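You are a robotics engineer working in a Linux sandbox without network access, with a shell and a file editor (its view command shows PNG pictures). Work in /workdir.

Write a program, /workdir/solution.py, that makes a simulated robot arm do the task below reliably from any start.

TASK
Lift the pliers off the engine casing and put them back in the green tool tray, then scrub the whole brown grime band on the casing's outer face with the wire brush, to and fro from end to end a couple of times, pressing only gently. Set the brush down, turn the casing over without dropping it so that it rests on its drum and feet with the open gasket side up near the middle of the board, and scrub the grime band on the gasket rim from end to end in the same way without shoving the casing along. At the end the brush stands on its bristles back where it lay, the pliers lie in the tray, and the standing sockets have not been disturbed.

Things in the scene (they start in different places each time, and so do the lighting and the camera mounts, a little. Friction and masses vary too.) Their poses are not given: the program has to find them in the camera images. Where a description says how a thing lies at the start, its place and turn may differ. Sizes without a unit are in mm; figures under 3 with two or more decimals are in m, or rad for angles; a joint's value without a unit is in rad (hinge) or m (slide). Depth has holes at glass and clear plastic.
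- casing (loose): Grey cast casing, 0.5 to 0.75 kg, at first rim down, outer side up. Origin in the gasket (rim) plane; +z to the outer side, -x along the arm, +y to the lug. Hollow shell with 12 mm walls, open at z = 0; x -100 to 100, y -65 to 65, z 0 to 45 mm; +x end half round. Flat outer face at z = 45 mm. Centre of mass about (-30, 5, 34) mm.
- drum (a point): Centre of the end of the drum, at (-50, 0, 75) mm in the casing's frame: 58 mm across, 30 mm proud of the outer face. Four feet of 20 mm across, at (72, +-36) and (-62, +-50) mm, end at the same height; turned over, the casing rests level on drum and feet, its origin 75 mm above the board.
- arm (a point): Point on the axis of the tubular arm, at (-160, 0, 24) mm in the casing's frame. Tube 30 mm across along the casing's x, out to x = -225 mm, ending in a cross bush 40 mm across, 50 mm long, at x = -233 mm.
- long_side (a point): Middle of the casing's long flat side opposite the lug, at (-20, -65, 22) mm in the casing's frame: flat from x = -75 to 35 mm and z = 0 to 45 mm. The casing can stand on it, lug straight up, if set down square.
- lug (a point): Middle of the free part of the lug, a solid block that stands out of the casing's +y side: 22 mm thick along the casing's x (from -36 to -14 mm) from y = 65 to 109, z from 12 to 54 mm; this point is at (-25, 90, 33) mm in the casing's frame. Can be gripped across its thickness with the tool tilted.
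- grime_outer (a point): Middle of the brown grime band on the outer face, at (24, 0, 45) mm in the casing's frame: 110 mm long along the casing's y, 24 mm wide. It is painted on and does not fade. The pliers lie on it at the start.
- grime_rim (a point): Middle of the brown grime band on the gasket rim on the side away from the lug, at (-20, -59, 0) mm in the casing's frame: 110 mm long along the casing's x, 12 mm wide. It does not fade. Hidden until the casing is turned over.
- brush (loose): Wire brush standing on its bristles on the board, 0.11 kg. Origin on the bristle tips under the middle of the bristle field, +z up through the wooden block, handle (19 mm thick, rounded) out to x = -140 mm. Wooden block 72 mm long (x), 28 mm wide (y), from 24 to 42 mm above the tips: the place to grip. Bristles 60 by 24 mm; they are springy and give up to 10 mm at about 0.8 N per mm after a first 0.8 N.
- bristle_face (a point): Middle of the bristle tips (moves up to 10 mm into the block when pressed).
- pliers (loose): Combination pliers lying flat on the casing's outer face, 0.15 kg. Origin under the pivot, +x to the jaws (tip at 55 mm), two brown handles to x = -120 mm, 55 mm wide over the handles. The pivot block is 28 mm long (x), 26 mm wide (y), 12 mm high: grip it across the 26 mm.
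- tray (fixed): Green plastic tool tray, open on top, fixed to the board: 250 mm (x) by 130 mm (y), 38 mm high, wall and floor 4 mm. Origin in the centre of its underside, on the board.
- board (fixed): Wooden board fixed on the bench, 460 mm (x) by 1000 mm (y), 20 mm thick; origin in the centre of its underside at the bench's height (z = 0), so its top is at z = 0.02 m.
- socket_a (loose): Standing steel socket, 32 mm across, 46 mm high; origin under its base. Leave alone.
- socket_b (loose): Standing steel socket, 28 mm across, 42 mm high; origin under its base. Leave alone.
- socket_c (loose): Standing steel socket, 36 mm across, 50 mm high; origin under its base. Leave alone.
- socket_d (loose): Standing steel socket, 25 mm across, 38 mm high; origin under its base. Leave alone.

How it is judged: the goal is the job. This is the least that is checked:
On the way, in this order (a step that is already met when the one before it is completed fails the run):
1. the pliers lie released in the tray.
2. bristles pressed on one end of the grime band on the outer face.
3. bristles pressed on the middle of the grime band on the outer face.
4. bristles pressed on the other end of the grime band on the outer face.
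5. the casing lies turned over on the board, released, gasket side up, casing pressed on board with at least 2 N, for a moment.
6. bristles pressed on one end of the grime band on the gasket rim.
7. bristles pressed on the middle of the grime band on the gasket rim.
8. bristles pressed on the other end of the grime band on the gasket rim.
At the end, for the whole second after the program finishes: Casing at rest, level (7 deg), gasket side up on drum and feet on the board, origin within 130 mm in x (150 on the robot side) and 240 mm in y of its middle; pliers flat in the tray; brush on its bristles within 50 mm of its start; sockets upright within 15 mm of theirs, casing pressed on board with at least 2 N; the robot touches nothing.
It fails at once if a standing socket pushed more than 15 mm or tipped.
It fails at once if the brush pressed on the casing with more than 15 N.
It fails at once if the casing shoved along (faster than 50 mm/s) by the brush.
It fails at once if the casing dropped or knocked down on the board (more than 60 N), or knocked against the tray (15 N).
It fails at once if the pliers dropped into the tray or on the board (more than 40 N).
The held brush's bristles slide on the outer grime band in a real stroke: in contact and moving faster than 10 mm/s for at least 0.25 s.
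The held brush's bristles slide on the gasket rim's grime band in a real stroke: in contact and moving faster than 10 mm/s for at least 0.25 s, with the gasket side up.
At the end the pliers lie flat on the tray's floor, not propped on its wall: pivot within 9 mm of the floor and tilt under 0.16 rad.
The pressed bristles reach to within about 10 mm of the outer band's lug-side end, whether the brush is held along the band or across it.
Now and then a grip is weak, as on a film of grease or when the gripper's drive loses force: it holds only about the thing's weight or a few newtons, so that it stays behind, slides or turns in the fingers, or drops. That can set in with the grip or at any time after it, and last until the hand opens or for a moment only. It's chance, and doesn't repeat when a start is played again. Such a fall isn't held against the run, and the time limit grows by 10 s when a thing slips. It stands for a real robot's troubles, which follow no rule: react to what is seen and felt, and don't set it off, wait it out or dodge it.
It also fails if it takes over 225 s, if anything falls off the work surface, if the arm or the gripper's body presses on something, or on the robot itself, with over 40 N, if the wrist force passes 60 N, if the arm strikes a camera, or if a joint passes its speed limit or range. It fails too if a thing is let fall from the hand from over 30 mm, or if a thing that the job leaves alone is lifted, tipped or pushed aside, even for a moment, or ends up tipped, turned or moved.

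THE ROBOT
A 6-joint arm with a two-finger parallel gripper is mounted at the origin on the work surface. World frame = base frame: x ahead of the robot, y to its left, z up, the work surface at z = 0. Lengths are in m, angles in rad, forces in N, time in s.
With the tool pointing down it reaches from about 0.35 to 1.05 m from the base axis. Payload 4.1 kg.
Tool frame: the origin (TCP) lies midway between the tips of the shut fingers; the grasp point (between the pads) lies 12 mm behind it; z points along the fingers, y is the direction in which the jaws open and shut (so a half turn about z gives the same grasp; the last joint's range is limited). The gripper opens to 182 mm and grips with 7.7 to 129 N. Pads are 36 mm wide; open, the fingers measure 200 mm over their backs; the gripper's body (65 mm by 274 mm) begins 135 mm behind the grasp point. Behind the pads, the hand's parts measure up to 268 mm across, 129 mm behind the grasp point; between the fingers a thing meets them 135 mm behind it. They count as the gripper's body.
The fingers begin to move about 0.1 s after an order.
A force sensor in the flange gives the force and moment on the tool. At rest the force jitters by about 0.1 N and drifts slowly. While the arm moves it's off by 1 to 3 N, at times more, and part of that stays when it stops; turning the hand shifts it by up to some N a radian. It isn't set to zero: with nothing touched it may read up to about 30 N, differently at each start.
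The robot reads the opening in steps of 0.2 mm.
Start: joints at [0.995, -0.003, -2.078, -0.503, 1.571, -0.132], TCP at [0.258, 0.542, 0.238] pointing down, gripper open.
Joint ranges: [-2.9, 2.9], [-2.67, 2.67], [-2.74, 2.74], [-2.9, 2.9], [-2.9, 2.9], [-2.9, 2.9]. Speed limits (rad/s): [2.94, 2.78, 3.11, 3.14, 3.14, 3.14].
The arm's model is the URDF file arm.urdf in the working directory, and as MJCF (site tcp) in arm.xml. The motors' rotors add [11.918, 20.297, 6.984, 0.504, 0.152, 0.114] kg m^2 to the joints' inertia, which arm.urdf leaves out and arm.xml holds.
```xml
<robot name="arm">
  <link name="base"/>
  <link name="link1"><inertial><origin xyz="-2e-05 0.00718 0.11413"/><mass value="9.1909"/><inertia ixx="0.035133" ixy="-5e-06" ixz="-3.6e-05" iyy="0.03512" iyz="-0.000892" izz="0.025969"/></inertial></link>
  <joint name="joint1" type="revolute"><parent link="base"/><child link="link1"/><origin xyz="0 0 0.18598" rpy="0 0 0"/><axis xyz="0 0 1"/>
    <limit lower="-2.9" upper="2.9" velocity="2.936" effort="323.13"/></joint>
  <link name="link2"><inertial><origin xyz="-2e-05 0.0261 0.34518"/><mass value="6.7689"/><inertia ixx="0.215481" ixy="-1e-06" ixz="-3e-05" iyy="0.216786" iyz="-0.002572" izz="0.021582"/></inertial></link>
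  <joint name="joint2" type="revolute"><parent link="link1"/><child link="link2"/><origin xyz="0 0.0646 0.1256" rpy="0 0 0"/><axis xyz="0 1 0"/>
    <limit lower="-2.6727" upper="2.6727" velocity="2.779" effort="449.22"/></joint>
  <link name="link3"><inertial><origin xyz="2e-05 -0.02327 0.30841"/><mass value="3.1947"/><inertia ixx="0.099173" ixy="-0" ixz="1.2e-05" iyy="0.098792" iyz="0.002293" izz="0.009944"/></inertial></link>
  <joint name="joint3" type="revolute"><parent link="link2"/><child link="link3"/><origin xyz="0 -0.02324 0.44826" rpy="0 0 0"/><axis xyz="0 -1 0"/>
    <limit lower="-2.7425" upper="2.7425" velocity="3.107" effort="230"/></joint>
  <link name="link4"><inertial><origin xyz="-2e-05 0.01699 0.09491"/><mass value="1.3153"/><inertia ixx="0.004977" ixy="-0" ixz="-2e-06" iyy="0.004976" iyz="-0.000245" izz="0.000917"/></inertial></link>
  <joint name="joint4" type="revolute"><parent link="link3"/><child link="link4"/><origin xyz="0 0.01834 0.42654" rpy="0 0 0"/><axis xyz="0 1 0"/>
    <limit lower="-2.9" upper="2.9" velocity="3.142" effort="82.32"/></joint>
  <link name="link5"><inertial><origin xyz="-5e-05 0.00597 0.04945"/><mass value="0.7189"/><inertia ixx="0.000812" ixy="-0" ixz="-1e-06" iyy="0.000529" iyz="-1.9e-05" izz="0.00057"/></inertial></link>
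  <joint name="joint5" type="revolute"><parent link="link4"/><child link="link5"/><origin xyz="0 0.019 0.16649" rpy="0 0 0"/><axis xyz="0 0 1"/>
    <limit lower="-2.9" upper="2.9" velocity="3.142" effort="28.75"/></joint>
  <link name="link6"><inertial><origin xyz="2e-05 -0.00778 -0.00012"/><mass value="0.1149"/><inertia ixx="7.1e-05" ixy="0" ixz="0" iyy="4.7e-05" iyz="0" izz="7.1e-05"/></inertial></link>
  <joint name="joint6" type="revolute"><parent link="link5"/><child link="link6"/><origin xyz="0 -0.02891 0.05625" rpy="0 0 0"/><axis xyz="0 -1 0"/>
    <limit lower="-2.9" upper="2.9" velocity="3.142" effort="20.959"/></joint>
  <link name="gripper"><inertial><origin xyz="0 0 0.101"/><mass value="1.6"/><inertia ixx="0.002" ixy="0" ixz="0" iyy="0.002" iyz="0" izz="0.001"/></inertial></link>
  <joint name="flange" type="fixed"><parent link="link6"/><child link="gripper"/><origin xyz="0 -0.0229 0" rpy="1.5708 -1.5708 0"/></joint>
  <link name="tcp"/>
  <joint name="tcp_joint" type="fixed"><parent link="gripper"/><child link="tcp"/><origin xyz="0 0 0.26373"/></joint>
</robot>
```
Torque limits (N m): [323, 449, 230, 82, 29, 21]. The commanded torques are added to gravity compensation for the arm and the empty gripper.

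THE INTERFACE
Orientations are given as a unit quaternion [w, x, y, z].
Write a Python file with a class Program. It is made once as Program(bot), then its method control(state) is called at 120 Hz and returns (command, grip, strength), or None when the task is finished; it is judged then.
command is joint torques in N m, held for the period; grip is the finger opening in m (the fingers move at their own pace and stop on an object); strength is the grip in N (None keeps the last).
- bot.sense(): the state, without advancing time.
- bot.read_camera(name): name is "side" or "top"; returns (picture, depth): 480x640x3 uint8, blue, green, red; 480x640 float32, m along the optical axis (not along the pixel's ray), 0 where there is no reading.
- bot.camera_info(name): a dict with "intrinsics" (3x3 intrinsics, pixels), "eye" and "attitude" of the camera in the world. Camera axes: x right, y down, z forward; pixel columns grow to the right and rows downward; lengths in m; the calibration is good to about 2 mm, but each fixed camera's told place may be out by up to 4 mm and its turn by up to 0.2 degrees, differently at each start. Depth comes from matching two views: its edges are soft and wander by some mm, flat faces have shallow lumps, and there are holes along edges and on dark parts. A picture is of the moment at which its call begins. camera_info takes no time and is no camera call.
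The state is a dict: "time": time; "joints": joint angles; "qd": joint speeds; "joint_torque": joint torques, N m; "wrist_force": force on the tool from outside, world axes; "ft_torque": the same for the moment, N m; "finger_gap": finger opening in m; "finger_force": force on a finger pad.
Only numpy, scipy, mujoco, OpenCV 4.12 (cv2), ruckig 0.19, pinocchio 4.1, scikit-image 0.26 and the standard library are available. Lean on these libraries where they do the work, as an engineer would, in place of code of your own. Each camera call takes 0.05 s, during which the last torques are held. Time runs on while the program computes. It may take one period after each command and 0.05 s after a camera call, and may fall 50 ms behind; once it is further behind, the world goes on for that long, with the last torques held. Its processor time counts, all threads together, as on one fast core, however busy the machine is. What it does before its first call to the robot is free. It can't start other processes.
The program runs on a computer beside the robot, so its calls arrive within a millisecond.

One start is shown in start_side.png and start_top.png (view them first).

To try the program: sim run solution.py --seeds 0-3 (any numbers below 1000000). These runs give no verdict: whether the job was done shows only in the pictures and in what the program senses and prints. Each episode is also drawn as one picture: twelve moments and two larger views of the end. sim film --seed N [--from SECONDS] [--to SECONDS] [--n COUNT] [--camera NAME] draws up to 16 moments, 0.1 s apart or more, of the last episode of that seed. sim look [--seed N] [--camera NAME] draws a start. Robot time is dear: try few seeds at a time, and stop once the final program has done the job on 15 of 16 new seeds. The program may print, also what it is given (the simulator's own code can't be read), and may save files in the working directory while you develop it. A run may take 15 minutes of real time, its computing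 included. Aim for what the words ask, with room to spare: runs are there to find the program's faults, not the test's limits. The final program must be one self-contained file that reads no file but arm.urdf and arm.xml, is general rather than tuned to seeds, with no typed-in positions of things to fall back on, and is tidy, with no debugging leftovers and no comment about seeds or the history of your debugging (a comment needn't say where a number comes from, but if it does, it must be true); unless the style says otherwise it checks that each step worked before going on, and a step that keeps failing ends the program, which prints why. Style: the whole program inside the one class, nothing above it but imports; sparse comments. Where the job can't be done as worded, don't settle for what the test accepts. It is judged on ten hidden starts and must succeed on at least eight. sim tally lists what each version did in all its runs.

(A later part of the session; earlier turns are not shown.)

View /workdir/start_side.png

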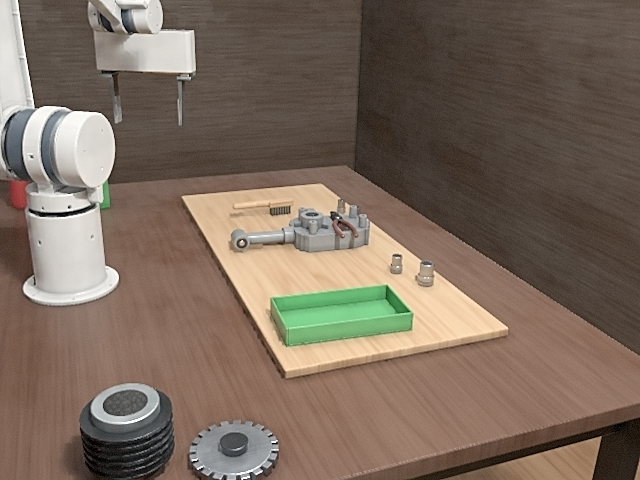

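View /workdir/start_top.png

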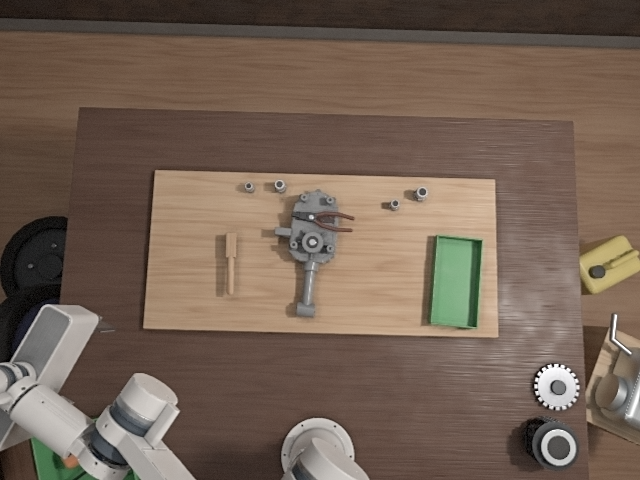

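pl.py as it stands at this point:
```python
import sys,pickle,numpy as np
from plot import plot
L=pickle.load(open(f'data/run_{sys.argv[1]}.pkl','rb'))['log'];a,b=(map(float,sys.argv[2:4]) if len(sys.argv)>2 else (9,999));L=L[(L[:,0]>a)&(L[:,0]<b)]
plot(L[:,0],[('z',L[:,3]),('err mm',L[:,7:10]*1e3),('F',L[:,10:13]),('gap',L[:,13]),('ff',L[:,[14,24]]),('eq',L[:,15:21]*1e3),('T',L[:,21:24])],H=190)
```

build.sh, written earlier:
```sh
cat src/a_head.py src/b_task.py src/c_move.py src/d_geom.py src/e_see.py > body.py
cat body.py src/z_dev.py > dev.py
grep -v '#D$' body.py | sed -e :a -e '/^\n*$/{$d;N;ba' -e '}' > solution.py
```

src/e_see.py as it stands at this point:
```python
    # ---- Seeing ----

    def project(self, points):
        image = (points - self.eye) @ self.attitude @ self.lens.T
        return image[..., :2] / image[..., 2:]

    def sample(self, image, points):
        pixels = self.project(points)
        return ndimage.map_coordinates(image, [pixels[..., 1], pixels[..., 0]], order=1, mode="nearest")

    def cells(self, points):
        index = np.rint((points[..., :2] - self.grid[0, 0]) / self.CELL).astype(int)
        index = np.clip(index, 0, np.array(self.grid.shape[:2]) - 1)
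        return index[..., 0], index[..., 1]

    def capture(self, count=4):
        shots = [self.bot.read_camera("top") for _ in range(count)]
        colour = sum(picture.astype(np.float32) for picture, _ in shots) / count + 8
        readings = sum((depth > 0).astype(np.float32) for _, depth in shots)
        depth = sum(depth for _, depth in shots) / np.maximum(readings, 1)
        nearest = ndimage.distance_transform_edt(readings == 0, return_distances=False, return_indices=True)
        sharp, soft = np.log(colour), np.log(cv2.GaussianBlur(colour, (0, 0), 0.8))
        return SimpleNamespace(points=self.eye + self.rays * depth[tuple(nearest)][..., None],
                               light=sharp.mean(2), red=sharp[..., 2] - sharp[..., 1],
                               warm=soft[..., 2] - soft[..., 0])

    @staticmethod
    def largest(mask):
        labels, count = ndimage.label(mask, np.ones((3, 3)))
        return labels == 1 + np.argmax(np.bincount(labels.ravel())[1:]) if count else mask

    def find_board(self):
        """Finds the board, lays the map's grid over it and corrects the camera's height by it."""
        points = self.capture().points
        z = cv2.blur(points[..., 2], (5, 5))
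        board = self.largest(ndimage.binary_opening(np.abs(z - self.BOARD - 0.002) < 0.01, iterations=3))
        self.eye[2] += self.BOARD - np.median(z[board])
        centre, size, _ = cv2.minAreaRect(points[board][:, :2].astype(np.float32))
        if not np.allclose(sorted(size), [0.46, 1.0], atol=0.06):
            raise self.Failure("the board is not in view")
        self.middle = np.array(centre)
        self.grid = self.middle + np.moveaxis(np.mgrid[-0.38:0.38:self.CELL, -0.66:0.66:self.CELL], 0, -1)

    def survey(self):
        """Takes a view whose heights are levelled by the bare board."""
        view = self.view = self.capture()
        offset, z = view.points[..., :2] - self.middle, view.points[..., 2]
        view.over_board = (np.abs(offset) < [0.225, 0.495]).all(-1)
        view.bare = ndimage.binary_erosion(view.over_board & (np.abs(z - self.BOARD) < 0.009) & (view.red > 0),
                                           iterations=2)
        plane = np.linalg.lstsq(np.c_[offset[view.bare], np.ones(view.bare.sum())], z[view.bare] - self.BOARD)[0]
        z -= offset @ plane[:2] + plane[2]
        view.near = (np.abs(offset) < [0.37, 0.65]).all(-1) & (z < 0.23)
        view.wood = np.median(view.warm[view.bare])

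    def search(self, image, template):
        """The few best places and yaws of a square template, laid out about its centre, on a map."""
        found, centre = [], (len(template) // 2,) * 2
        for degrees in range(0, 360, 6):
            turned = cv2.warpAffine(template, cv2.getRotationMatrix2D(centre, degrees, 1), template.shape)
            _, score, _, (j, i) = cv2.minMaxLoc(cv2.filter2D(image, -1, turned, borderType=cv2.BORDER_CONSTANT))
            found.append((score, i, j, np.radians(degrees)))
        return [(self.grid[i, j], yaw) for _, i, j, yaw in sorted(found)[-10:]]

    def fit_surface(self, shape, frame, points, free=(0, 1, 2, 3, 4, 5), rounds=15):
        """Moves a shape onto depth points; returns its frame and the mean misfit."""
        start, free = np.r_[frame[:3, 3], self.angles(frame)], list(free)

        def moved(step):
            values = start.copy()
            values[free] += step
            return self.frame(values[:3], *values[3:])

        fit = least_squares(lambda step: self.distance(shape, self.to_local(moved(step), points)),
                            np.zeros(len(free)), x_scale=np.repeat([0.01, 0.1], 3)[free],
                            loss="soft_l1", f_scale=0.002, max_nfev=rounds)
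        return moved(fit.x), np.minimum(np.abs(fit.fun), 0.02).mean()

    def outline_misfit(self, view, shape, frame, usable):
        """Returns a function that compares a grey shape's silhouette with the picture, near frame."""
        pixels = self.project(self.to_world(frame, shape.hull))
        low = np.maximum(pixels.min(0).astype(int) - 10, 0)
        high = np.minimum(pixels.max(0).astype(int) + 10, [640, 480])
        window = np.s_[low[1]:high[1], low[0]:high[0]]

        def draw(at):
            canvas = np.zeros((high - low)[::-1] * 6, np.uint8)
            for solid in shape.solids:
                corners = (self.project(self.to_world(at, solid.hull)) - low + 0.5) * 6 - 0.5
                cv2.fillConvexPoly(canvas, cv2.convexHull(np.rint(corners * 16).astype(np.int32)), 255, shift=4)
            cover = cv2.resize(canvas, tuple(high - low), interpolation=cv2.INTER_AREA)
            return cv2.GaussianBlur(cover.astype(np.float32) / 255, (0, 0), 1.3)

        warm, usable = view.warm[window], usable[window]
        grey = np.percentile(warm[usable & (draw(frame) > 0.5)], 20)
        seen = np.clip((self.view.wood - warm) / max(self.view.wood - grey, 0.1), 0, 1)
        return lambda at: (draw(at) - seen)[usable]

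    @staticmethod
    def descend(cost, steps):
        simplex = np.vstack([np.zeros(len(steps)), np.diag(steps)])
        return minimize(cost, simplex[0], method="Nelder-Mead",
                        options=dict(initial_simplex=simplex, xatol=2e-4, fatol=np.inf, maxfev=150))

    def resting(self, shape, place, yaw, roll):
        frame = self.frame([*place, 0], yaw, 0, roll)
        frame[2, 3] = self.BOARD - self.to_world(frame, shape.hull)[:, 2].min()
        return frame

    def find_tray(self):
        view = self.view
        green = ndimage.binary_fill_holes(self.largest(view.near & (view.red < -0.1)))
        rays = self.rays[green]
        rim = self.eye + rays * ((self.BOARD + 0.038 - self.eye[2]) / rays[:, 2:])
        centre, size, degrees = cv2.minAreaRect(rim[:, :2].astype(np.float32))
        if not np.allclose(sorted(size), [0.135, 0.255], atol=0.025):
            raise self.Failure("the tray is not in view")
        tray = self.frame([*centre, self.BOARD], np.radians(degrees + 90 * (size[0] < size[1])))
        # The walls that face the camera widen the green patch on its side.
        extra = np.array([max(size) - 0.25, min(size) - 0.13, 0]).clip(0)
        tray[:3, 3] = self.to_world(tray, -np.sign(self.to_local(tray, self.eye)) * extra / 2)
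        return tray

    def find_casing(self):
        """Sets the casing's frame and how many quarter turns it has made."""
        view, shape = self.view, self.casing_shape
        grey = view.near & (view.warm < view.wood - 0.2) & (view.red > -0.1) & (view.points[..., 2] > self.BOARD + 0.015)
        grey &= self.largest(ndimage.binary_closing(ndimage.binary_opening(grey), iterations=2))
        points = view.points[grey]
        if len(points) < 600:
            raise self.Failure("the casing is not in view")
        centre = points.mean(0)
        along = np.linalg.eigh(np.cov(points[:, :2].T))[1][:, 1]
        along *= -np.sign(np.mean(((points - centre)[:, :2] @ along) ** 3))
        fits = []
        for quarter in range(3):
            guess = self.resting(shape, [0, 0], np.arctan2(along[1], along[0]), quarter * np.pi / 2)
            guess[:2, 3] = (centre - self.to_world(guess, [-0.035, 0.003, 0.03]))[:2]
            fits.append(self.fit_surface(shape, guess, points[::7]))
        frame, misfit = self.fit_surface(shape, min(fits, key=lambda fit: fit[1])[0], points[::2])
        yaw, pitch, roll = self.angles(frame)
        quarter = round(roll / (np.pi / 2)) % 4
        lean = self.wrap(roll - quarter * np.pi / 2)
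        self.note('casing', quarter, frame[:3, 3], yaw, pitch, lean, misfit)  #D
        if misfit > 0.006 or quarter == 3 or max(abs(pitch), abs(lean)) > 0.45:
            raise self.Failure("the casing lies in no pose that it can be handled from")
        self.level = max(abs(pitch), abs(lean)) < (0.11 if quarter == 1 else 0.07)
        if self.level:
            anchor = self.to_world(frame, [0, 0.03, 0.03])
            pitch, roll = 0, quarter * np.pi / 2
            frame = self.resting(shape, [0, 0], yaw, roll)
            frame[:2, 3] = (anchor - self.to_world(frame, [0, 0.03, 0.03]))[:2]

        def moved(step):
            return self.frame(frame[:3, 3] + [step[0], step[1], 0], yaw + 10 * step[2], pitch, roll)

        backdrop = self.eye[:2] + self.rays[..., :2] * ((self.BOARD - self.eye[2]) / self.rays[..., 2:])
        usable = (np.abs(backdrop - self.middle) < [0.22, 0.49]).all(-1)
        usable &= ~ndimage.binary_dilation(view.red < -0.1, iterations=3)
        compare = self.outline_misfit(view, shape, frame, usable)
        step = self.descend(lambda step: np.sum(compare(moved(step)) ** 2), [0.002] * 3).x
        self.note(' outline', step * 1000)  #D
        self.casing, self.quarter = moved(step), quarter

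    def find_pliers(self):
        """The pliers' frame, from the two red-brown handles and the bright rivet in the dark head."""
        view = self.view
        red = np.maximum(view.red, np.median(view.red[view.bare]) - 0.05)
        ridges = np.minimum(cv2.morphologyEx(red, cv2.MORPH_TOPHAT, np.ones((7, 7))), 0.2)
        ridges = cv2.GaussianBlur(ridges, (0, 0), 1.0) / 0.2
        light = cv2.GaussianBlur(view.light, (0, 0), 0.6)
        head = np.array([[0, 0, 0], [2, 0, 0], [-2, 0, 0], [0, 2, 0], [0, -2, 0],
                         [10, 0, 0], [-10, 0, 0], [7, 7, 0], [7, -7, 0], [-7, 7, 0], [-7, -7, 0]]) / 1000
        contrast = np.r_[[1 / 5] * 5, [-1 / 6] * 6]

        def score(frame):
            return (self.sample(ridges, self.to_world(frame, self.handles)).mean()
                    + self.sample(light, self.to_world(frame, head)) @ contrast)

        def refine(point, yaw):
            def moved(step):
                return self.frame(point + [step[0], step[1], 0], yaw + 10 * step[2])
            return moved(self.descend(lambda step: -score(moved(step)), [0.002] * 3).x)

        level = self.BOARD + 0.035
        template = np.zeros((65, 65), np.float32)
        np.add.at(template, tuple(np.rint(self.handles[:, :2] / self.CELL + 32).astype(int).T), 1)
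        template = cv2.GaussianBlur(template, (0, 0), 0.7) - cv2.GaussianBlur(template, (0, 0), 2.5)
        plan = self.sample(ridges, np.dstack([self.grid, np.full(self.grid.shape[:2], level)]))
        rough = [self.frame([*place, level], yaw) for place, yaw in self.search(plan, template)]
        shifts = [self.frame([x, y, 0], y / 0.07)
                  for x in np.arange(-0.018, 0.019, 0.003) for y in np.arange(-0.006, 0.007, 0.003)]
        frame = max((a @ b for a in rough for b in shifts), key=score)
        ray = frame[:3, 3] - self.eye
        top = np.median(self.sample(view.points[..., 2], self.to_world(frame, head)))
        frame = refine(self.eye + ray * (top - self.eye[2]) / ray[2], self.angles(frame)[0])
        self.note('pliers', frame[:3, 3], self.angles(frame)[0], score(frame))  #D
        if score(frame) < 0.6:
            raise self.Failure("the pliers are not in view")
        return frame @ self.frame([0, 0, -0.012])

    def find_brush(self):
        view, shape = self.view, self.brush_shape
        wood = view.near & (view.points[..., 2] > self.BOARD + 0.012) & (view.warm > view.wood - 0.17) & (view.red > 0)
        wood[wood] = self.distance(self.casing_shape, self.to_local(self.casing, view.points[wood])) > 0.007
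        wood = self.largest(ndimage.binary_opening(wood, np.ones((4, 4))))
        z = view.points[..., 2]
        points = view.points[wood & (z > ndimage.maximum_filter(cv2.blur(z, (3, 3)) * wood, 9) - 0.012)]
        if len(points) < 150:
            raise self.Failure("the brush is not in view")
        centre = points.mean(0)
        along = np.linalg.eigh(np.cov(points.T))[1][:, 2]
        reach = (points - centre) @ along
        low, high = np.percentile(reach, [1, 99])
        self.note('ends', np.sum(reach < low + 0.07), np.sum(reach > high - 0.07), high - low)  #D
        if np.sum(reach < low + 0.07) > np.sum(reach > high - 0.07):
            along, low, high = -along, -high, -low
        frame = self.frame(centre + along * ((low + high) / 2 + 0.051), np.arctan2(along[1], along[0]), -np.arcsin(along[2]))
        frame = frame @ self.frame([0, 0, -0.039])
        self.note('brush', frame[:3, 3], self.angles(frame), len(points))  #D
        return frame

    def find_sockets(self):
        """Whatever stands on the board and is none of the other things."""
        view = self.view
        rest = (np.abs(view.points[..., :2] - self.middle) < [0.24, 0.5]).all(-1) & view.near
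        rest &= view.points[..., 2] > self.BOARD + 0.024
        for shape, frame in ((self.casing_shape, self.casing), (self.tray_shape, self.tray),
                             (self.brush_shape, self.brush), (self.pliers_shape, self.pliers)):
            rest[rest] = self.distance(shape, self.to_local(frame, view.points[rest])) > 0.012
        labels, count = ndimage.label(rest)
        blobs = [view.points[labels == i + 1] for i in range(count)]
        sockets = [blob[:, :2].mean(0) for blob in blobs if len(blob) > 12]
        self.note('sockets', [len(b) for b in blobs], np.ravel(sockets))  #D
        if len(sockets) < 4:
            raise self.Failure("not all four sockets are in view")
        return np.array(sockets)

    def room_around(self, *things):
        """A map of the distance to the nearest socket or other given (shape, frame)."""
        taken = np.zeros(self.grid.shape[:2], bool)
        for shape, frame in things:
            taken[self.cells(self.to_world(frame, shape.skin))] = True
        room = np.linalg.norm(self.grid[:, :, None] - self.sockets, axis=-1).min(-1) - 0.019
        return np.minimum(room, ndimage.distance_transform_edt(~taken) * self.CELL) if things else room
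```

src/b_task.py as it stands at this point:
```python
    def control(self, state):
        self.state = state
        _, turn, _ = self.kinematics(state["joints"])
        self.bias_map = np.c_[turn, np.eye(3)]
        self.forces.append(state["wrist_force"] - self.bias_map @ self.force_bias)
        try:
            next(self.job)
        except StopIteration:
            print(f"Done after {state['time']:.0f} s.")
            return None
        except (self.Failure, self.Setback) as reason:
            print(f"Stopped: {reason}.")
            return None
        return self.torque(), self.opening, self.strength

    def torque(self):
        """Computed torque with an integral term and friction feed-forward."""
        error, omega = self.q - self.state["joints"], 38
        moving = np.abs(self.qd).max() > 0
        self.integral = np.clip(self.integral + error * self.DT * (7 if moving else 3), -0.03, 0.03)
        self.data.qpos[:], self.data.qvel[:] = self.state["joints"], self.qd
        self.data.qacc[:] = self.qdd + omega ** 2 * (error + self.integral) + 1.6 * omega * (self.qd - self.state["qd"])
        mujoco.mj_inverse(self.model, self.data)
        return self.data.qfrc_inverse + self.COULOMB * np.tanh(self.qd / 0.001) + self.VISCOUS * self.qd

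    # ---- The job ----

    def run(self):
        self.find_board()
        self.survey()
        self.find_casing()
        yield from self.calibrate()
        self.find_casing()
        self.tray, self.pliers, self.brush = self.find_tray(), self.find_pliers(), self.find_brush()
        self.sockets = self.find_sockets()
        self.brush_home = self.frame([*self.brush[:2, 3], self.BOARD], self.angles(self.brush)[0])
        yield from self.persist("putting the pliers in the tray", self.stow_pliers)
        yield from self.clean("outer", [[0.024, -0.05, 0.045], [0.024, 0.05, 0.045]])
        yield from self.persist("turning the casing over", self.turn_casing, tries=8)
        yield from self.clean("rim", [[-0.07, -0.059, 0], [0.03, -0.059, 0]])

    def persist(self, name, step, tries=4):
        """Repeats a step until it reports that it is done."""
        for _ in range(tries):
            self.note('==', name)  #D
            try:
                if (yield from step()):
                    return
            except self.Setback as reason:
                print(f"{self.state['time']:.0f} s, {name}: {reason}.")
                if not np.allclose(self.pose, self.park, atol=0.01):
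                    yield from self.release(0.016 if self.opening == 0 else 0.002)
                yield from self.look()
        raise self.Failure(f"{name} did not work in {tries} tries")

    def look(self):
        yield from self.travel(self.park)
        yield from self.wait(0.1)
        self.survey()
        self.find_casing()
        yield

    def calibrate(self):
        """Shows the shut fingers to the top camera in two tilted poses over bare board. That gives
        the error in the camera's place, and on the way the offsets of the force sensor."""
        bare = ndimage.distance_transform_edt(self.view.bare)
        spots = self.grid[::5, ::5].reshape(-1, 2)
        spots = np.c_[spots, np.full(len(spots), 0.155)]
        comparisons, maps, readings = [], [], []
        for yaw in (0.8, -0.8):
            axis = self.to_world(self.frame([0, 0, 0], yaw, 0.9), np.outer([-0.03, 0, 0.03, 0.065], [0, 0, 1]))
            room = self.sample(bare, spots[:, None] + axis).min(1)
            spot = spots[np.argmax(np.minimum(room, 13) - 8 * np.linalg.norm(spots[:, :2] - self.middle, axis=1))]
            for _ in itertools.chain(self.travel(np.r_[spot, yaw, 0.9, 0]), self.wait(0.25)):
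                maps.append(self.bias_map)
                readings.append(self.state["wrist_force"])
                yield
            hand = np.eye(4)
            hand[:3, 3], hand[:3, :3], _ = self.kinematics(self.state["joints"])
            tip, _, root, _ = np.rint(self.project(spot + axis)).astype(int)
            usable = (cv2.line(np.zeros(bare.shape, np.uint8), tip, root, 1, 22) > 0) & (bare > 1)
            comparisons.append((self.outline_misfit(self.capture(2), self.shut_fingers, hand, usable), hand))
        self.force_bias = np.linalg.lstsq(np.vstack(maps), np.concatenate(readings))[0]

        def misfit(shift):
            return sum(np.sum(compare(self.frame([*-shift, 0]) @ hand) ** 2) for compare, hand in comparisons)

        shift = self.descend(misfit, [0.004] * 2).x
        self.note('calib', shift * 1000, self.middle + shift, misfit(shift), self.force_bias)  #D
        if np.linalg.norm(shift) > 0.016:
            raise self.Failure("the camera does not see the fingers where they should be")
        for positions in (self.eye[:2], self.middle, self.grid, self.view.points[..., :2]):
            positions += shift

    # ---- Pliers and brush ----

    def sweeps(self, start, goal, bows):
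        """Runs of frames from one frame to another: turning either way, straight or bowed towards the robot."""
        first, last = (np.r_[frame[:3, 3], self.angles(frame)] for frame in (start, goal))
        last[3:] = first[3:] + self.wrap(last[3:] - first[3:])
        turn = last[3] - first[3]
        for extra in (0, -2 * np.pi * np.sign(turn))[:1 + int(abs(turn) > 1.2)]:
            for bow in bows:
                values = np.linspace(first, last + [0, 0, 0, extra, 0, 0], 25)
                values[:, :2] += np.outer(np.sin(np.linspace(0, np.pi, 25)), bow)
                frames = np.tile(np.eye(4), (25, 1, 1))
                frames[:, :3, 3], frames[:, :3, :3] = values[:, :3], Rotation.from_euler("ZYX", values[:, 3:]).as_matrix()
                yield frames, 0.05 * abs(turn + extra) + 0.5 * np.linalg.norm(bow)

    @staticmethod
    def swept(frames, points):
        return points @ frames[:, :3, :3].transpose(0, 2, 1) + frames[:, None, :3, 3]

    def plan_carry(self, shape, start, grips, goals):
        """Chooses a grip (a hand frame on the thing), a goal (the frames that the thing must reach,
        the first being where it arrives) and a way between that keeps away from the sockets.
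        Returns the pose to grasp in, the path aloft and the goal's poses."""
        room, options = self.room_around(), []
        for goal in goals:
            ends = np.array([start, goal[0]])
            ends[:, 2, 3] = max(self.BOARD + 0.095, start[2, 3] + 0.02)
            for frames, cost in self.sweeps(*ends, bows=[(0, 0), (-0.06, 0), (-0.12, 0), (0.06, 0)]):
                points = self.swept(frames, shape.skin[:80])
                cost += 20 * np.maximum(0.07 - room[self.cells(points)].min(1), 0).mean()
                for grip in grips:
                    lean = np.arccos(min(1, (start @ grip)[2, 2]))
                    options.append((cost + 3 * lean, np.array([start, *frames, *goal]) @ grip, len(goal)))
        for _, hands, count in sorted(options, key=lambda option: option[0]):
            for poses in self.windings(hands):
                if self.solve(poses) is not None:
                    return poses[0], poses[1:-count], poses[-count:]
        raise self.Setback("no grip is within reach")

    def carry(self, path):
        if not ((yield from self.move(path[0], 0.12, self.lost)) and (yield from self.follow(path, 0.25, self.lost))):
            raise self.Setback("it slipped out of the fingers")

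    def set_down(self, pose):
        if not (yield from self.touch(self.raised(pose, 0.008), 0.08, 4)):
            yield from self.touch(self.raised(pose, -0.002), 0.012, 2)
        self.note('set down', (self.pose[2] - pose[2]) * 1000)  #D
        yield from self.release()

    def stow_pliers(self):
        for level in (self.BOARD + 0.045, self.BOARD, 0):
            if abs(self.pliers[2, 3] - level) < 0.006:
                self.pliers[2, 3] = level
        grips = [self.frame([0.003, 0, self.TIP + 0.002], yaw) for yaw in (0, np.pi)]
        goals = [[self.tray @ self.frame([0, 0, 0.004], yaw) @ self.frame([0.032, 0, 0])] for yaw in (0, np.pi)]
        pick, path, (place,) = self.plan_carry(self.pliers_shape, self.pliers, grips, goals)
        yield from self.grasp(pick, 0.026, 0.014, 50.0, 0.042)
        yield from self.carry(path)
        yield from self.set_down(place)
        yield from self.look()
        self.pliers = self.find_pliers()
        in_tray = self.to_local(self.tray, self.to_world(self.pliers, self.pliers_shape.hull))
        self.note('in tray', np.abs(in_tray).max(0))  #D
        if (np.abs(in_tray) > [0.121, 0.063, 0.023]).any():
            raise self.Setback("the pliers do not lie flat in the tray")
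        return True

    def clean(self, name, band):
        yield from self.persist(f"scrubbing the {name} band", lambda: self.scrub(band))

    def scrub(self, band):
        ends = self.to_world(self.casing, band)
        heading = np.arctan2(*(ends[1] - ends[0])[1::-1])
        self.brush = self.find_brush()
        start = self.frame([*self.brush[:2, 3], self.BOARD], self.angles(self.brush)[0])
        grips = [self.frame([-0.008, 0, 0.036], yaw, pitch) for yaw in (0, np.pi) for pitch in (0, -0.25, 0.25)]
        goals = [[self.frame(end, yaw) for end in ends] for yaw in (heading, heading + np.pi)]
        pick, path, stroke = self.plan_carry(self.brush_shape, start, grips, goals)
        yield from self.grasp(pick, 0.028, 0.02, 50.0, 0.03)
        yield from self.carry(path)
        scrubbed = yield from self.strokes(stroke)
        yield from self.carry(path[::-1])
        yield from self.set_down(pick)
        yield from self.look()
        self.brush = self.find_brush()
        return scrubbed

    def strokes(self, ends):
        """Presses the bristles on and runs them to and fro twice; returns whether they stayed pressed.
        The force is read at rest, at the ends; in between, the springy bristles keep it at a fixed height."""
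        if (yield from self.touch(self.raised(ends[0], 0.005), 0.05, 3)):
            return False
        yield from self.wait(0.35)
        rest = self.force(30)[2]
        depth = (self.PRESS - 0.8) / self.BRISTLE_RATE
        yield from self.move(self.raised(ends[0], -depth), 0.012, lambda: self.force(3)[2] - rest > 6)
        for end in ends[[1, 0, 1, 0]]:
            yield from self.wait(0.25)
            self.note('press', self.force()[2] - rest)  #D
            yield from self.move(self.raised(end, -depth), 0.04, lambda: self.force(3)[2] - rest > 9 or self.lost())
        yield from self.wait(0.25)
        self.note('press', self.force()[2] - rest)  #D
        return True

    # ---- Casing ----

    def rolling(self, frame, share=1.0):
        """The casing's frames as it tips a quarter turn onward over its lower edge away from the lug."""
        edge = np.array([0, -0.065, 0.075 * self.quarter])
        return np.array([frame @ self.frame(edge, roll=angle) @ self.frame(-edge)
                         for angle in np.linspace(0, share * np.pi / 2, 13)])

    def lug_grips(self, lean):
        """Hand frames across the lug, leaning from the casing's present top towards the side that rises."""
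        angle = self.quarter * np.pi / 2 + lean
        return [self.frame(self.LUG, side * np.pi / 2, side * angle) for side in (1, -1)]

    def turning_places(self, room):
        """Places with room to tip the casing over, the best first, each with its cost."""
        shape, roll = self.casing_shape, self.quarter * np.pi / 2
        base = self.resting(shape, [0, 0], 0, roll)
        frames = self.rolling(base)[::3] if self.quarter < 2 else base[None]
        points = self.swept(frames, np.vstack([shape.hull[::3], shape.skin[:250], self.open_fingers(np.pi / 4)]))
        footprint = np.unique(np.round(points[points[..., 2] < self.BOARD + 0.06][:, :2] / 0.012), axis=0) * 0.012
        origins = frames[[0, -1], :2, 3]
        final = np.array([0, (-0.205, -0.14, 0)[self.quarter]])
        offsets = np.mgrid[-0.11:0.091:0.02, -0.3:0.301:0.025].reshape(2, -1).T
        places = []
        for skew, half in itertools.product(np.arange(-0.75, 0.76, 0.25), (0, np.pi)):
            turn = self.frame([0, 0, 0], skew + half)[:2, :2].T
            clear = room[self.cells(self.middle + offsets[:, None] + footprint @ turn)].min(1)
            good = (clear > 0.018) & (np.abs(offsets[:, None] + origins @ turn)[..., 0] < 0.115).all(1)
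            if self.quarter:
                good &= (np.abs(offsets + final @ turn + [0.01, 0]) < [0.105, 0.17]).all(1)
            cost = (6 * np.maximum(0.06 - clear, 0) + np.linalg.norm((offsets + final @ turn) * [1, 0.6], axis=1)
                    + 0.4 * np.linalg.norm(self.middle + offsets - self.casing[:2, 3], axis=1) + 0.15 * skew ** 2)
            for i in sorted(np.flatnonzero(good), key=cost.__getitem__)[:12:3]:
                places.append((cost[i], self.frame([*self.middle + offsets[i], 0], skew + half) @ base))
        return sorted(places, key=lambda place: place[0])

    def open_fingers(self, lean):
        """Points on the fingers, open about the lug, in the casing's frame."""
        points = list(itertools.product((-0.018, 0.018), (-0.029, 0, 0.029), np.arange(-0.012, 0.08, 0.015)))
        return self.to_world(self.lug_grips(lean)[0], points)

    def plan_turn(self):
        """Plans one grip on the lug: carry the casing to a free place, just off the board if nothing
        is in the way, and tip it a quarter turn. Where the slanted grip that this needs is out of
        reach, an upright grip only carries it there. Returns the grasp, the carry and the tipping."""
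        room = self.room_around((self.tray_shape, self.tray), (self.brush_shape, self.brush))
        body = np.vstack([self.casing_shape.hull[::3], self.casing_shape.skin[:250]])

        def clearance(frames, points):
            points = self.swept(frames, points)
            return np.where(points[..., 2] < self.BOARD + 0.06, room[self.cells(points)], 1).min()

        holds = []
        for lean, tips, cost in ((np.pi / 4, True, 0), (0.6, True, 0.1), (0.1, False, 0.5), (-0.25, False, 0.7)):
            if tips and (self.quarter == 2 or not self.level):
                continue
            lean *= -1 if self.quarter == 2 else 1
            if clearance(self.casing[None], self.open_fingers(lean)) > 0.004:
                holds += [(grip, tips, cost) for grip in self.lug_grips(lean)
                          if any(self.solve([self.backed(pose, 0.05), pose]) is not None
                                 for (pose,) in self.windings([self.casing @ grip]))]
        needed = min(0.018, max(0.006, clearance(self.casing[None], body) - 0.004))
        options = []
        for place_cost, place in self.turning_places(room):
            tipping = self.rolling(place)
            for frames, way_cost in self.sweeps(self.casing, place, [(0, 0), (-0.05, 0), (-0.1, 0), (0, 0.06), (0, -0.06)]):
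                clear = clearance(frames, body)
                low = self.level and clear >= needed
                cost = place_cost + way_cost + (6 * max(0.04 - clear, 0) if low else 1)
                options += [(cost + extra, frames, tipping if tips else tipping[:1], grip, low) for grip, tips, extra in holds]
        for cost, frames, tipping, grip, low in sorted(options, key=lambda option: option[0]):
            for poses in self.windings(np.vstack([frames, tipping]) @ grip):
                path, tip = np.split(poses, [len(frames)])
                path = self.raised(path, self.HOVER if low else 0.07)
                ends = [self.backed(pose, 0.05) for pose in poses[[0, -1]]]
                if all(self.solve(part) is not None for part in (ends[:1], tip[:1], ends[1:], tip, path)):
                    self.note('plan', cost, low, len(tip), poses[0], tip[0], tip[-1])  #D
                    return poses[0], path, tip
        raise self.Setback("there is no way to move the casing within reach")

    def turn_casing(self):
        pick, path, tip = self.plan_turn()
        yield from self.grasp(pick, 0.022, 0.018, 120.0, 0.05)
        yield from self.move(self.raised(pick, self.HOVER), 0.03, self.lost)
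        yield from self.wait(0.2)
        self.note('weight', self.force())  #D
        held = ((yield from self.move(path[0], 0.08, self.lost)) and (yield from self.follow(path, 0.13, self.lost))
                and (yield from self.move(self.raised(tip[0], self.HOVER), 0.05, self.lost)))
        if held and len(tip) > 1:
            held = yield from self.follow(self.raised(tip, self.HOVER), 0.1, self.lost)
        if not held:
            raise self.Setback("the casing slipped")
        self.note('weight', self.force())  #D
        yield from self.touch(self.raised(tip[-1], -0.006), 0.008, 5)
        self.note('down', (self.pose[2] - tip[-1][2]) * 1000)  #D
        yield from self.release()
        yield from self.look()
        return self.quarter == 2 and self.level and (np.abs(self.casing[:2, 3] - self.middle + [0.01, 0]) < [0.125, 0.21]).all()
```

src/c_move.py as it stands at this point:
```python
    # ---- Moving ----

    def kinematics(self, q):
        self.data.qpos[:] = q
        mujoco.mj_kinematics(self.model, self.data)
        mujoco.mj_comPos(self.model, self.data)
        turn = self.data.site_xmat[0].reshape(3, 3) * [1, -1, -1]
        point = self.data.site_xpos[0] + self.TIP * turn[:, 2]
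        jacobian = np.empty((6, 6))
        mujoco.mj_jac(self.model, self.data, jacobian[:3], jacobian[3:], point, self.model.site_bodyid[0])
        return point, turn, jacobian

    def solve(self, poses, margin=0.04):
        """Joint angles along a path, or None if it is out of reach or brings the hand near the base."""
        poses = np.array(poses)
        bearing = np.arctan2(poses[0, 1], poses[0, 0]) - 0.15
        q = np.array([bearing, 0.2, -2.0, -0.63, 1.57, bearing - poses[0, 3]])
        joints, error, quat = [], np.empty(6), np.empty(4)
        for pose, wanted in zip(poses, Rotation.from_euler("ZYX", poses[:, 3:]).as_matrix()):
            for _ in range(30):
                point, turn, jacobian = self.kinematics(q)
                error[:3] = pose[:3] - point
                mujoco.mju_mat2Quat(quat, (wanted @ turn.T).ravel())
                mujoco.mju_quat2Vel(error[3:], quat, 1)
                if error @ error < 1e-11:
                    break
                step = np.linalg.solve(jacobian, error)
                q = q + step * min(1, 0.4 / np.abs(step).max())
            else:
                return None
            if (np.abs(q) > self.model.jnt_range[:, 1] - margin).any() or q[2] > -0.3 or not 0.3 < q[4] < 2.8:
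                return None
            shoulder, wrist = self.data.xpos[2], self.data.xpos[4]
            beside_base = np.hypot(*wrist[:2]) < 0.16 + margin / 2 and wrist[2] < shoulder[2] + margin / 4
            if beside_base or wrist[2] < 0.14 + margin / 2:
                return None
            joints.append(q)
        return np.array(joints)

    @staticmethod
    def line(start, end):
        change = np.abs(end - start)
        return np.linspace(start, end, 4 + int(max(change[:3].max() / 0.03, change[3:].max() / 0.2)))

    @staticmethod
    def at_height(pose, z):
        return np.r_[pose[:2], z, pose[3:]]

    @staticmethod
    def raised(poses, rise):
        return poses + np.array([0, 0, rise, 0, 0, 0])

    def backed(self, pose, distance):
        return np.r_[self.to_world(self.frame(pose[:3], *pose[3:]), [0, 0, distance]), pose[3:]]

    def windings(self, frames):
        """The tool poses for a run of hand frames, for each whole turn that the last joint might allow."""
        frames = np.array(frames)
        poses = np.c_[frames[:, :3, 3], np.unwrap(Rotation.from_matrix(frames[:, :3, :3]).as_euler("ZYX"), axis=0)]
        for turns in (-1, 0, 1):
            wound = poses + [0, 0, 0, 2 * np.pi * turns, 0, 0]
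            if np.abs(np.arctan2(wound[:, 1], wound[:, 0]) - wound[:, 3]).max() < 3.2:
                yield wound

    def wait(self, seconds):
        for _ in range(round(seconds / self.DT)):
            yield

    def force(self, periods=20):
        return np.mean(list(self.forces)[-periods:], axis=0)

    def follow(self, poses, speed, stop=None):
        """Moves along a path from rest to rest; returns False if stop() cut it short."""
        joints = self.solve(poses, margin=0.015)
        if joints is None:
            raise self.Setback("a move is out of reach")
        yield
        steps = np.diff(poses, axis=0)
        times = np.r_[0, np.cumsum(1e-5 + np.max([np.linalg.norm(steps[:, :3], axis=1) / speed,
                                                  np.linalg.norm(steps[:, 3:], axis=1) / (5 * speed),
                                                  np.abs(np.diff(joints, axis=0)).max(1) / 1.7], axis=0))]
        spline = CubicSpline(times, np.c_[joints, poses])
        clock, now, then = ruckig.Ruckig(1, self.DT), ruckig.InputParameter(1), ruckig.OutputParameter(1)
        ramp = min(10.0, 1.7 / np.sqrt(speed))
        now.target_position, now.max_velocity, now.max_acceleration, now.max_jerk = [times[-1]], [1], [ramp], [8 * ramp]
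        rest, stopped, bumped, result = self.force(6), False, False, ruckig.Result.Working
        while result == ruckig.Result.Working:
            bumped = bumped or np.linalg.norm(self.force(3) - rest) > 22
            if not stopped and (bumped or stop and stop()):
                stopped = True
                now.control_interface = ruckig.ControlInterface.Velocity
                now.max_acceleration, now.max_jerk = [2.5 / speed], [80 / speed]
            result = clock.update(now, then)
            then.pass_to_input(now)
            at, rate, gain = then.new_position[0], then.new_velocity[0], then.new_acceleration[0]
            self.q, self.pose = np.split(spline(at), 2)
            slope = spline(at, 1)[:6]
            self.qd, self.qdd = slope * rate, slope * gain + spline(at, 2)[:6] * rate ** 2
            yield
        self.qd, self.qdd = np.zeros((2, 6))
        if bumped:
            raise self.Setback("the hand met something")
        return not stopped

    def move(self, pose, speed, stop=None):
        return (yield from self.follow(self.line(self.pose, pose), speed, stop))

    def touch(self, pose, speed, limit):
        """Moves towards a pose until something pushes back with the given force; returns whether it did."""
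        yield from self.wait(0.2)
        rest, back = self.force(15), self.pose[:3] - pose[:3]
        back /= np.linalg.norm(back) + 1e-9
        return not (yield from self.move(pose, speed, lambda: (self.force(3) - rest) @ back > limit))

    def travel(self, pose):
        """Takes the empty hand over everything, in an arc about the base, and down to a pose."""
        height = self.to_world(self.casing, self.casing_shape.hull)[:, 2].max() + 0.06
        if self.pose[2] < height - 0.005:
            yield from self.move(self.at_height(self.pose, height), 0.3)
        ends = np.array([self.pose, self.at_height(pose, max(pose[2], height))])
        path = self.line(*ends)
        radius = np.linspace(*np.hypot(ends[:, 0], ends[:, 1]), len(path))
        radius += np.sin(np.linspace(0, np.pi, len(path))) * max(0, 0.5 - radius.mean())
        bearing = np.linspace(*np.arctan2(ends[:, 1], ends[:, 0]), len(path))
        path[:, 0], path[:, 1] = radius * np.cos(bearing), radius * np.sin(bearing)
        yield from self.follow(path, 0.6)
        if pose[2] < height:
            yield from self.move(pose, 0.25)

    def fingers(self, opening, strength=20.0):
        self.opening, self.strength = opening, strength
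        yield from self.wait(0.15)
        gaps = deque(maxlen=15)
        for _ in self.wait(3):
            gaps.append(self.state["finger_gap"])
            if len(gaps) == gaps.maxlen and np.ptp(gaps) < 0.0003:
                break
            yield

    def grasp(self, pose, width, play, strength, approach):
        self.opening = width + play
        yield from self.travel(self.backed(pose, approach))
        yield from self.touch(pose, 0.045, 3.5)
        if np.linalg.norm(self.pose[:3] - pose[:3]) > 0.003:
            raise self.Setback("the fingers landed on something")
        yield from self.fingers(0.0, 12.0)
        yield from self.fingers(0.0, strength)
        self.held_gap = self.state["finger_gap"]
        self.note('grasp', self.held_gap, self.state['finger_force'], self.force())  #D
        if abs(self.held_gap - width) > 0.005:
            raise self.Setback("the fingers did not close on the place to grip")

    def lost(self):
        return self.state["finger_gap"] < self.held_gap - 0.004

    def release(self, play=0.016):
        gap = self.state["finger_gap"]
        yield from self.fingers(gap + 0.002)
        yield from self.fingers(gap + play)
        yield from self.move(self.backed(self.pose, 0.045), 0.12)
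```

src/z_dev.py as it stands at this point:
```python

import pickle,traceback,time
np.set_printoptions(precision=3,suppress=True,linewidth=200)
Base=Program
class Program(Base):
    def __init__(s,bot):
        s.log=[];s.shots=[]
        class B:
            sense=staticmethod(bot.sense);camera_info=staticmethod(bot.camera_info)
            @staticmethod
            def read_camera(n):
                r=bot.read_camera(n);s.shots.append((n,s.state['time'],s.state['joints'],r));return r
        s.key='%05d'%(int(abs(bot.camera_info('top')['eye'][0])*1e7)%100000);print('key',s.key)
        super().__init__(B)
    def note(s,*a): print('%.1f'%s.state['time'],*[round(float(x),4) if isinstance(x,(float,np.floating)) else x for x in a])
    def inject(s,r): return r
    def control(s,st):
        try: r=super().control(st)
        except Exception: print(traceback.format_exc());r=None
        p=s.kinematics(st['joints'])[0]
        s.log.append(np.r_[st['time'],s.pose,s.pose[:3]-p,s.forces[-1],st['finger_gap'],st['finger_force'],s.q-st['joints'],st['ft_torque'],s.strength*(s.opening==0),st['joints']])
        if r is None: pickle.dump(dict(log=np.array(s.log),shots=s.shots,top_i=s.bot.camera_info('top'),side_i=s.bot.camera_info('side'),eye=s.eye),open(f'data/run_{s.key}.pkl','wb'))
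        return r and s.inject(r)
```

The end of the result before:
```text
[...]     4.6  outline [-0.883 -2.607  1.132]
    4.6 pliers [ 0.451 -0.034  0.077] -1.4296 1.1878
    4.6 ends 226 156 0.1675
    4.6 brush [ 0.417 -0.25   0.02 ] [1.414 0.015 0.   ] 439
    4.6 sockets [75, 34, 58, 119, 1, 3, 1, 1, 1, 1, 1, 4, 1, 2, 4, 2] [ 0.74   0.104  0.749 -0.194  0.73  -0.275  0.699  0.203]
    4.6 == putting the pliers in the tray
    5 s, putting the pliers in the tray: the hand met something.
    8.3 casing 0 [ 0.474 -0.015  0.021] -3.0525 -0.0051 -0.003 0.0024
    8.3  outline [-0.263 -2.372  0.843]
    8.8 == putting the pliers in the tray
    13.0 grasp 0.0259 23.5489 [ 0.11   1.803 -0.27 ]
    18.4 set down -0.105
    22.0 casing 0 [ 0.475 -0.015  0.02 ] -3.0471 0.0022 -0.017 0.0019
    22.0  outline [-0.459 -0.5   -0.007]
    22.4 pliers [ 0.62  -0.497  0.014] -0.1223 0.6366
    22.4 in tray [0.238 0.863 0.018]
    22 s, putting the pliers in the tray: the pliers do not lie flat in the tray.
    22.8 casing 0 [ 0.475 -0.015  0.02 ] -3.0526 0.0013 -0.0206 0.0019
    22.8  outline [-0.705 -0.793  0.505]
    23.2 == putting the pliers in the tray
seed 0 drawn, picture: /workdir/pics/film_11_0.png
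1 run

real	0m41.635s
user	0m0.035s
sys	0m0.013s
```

```bash
cd /workdir; python pl.py 44173 0 19; ls data
```

View /workdir/pics/film_11_0.png

```text
exp1.pkl
s0.pkl
s1.pkl
s2.pkl
s3.pkl
s4.pkl
s5.pkl
s6.pkl
s7.pkl
Traceback (most recent call last):
  File "/workdir/pl.py", line 3, in <module>
    L=pickle.load(open(f'data/run_{sys.argv[1]}.pkl','rb'))['log'];a,b=(map(float,sys.argv[2:4]) if len(sys.argv)>2 else (9,999));L=L[(L[:,0]>a)&(L[:,0]<b)]
                  ~~~~^^^^^^^^^^^^^^^^^^^^^^^^^^^^^^^^^^^^
FileNotFoundError: [Errno 2] No such file or directory: 'data/run_44173.pkl'
```

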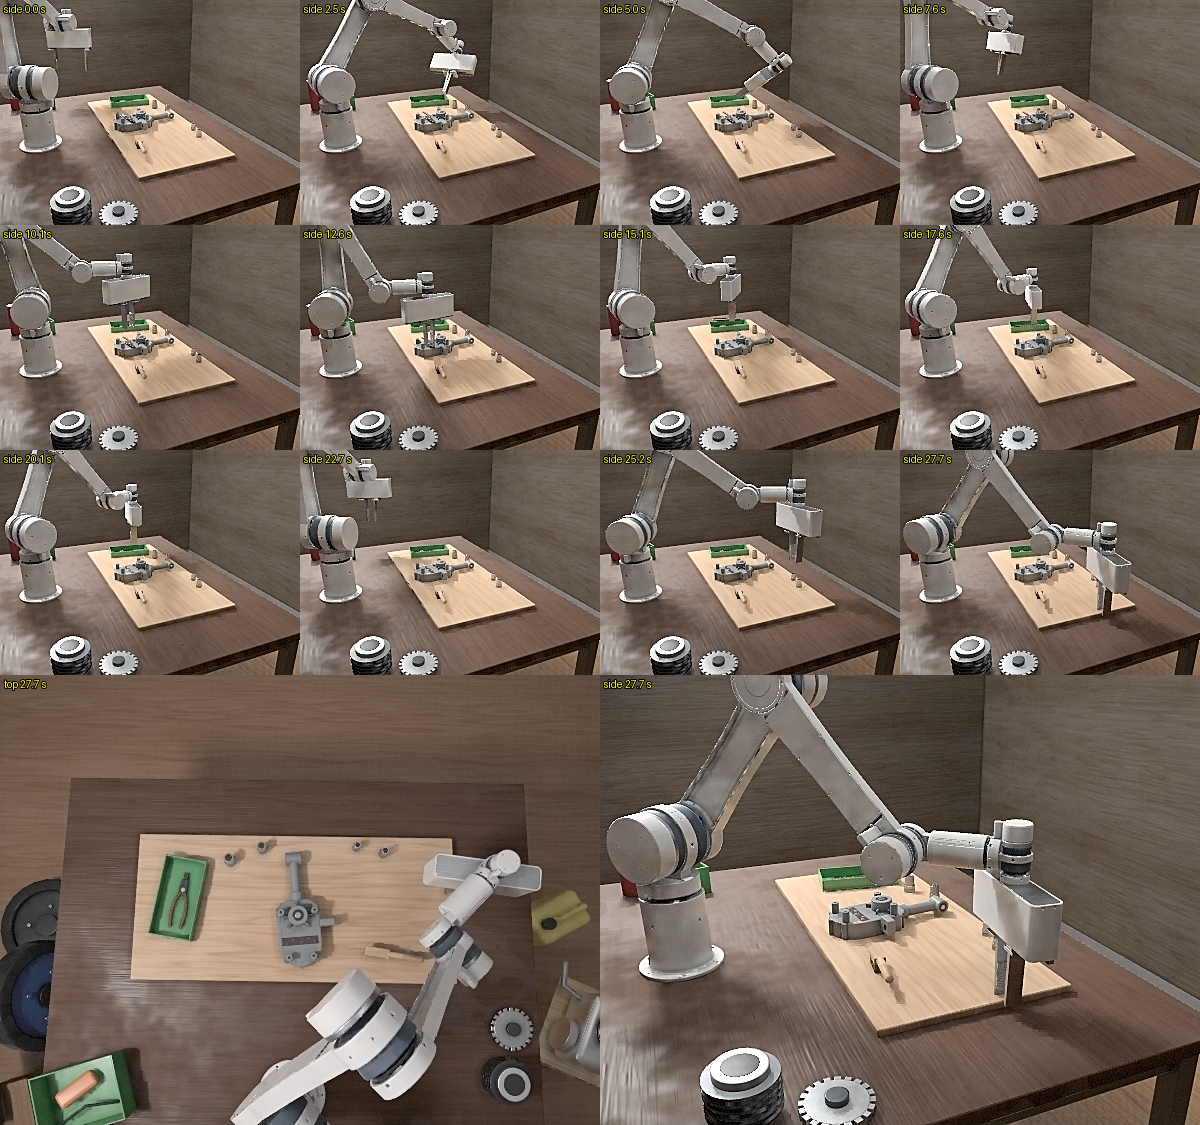

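```bash
cd /workdir; python - <<'E'
def sub(f,*prs):
    s=open(f).read()
    for a,b in prs:
        assert a in s,a
        s=s.replace(a,b)
    open(f,'w').write(s)
open('ed.py','w').write('''def sub(f,*prs):
    s=open(f).read()
    for a,b in prs:
        assert a in s,a
        s=s.replace(a,b)
    open(f,'w').write(s)
def block(f,a,b,new):
    s=open(f).read();i=s.index(a);j=s.index(b,i) if b else len(s);open(f,'w').write(s[:i]+new+s[j:])
''')
sub('src/e_see.py',("        red = np.maximum(view.red, np.median(view.red[view.bare]) - 0.05)\n",""),("morphologyEx(red,","morphologyEx(view.red,"),("score(frame) < 0.6","score(frame) < 0.72"))
sub('src/b_task.py',("np.concatenate(readings))[0]\n","np.concatenate(readings))[0]\n        self.forces.clear()\n        yield\n"))
sub('src/c_move.py',("self.touch(pose, 0.045, 3.5)","self.touch(pose, 0.02, 3.0)"),("(self.force(3) - rest) @ back","(self.force(2) - rest) @ back"))
sub('src/z_dev.py',("        if r is None: pickle","        if r is None: s.dump()\n        return r and s.inject(r)\n    def look(s):\n        yield from super().look()\n        s.dump()\n    def dump(s):\n        pickle"),("'wb'))\n        return r and s.inject(r)","'wb'))"))
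E
sh build.sh; time sim run dev.py --seeds 0; python pl.py 44173 0 60
```

View /workdir/m.png

```text
seed 0: stopped at 4.71 s: the program stopped with an error, or used up its computing time (4.71 s, 0.83 s of it while the program computed)
  peaks (forces smoothed over 0.04 s; joint_speed as a share of its limit): {'wrist_N': 2.44, 'joint_speed': 0.53}
  printed:
    Traceback (most recent call last):
      File "/workdir/dev.py", line 869, in control
        s.log.append(np.r_[st['time'],s.pose,s.pose[:3]-p,s.forces[-1],st['finger_gap'],st['finger_force'],s.q-st['joints'],st['ft_torque'],s.strength*(s.opening==0),st['joints']])
                                                          ~~~~~~~~^^^^
    IndexError: deque index out of range
    key 44173
    0.6 casing 0 [ 0.477 -0.014  0.021] -3.0517 -0.0051 -0.0066 0.0024
    0.6  outline [-0.434 -2.175  0.968]
seed 0 drawn, picture: /workdir/pics/film_12_0.png
1 run

real	0m10.520s
user	0m0.045s
sys	0m0.005s
Traceback (most recent call last):
  File "/workdir/pl.py", line 3, in <module>
    L=pickle.load(open(f'data/run_{sys.argv[1]}.pkl','rb'))['log'];a,b=(map(float,sys.argv[2:4]) if len(sys.argv)>2 else (9,999));L=L[(L[:,0]>a)&(L[:,0]<b)]
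                  ~~~~^^^^^^^^^^^^^^^^^^^^^^^^^^^^^^^^^^^^
FileNotFoundError: [Errno 2] No such file or directory: 'data/run_44173.pkl'
```

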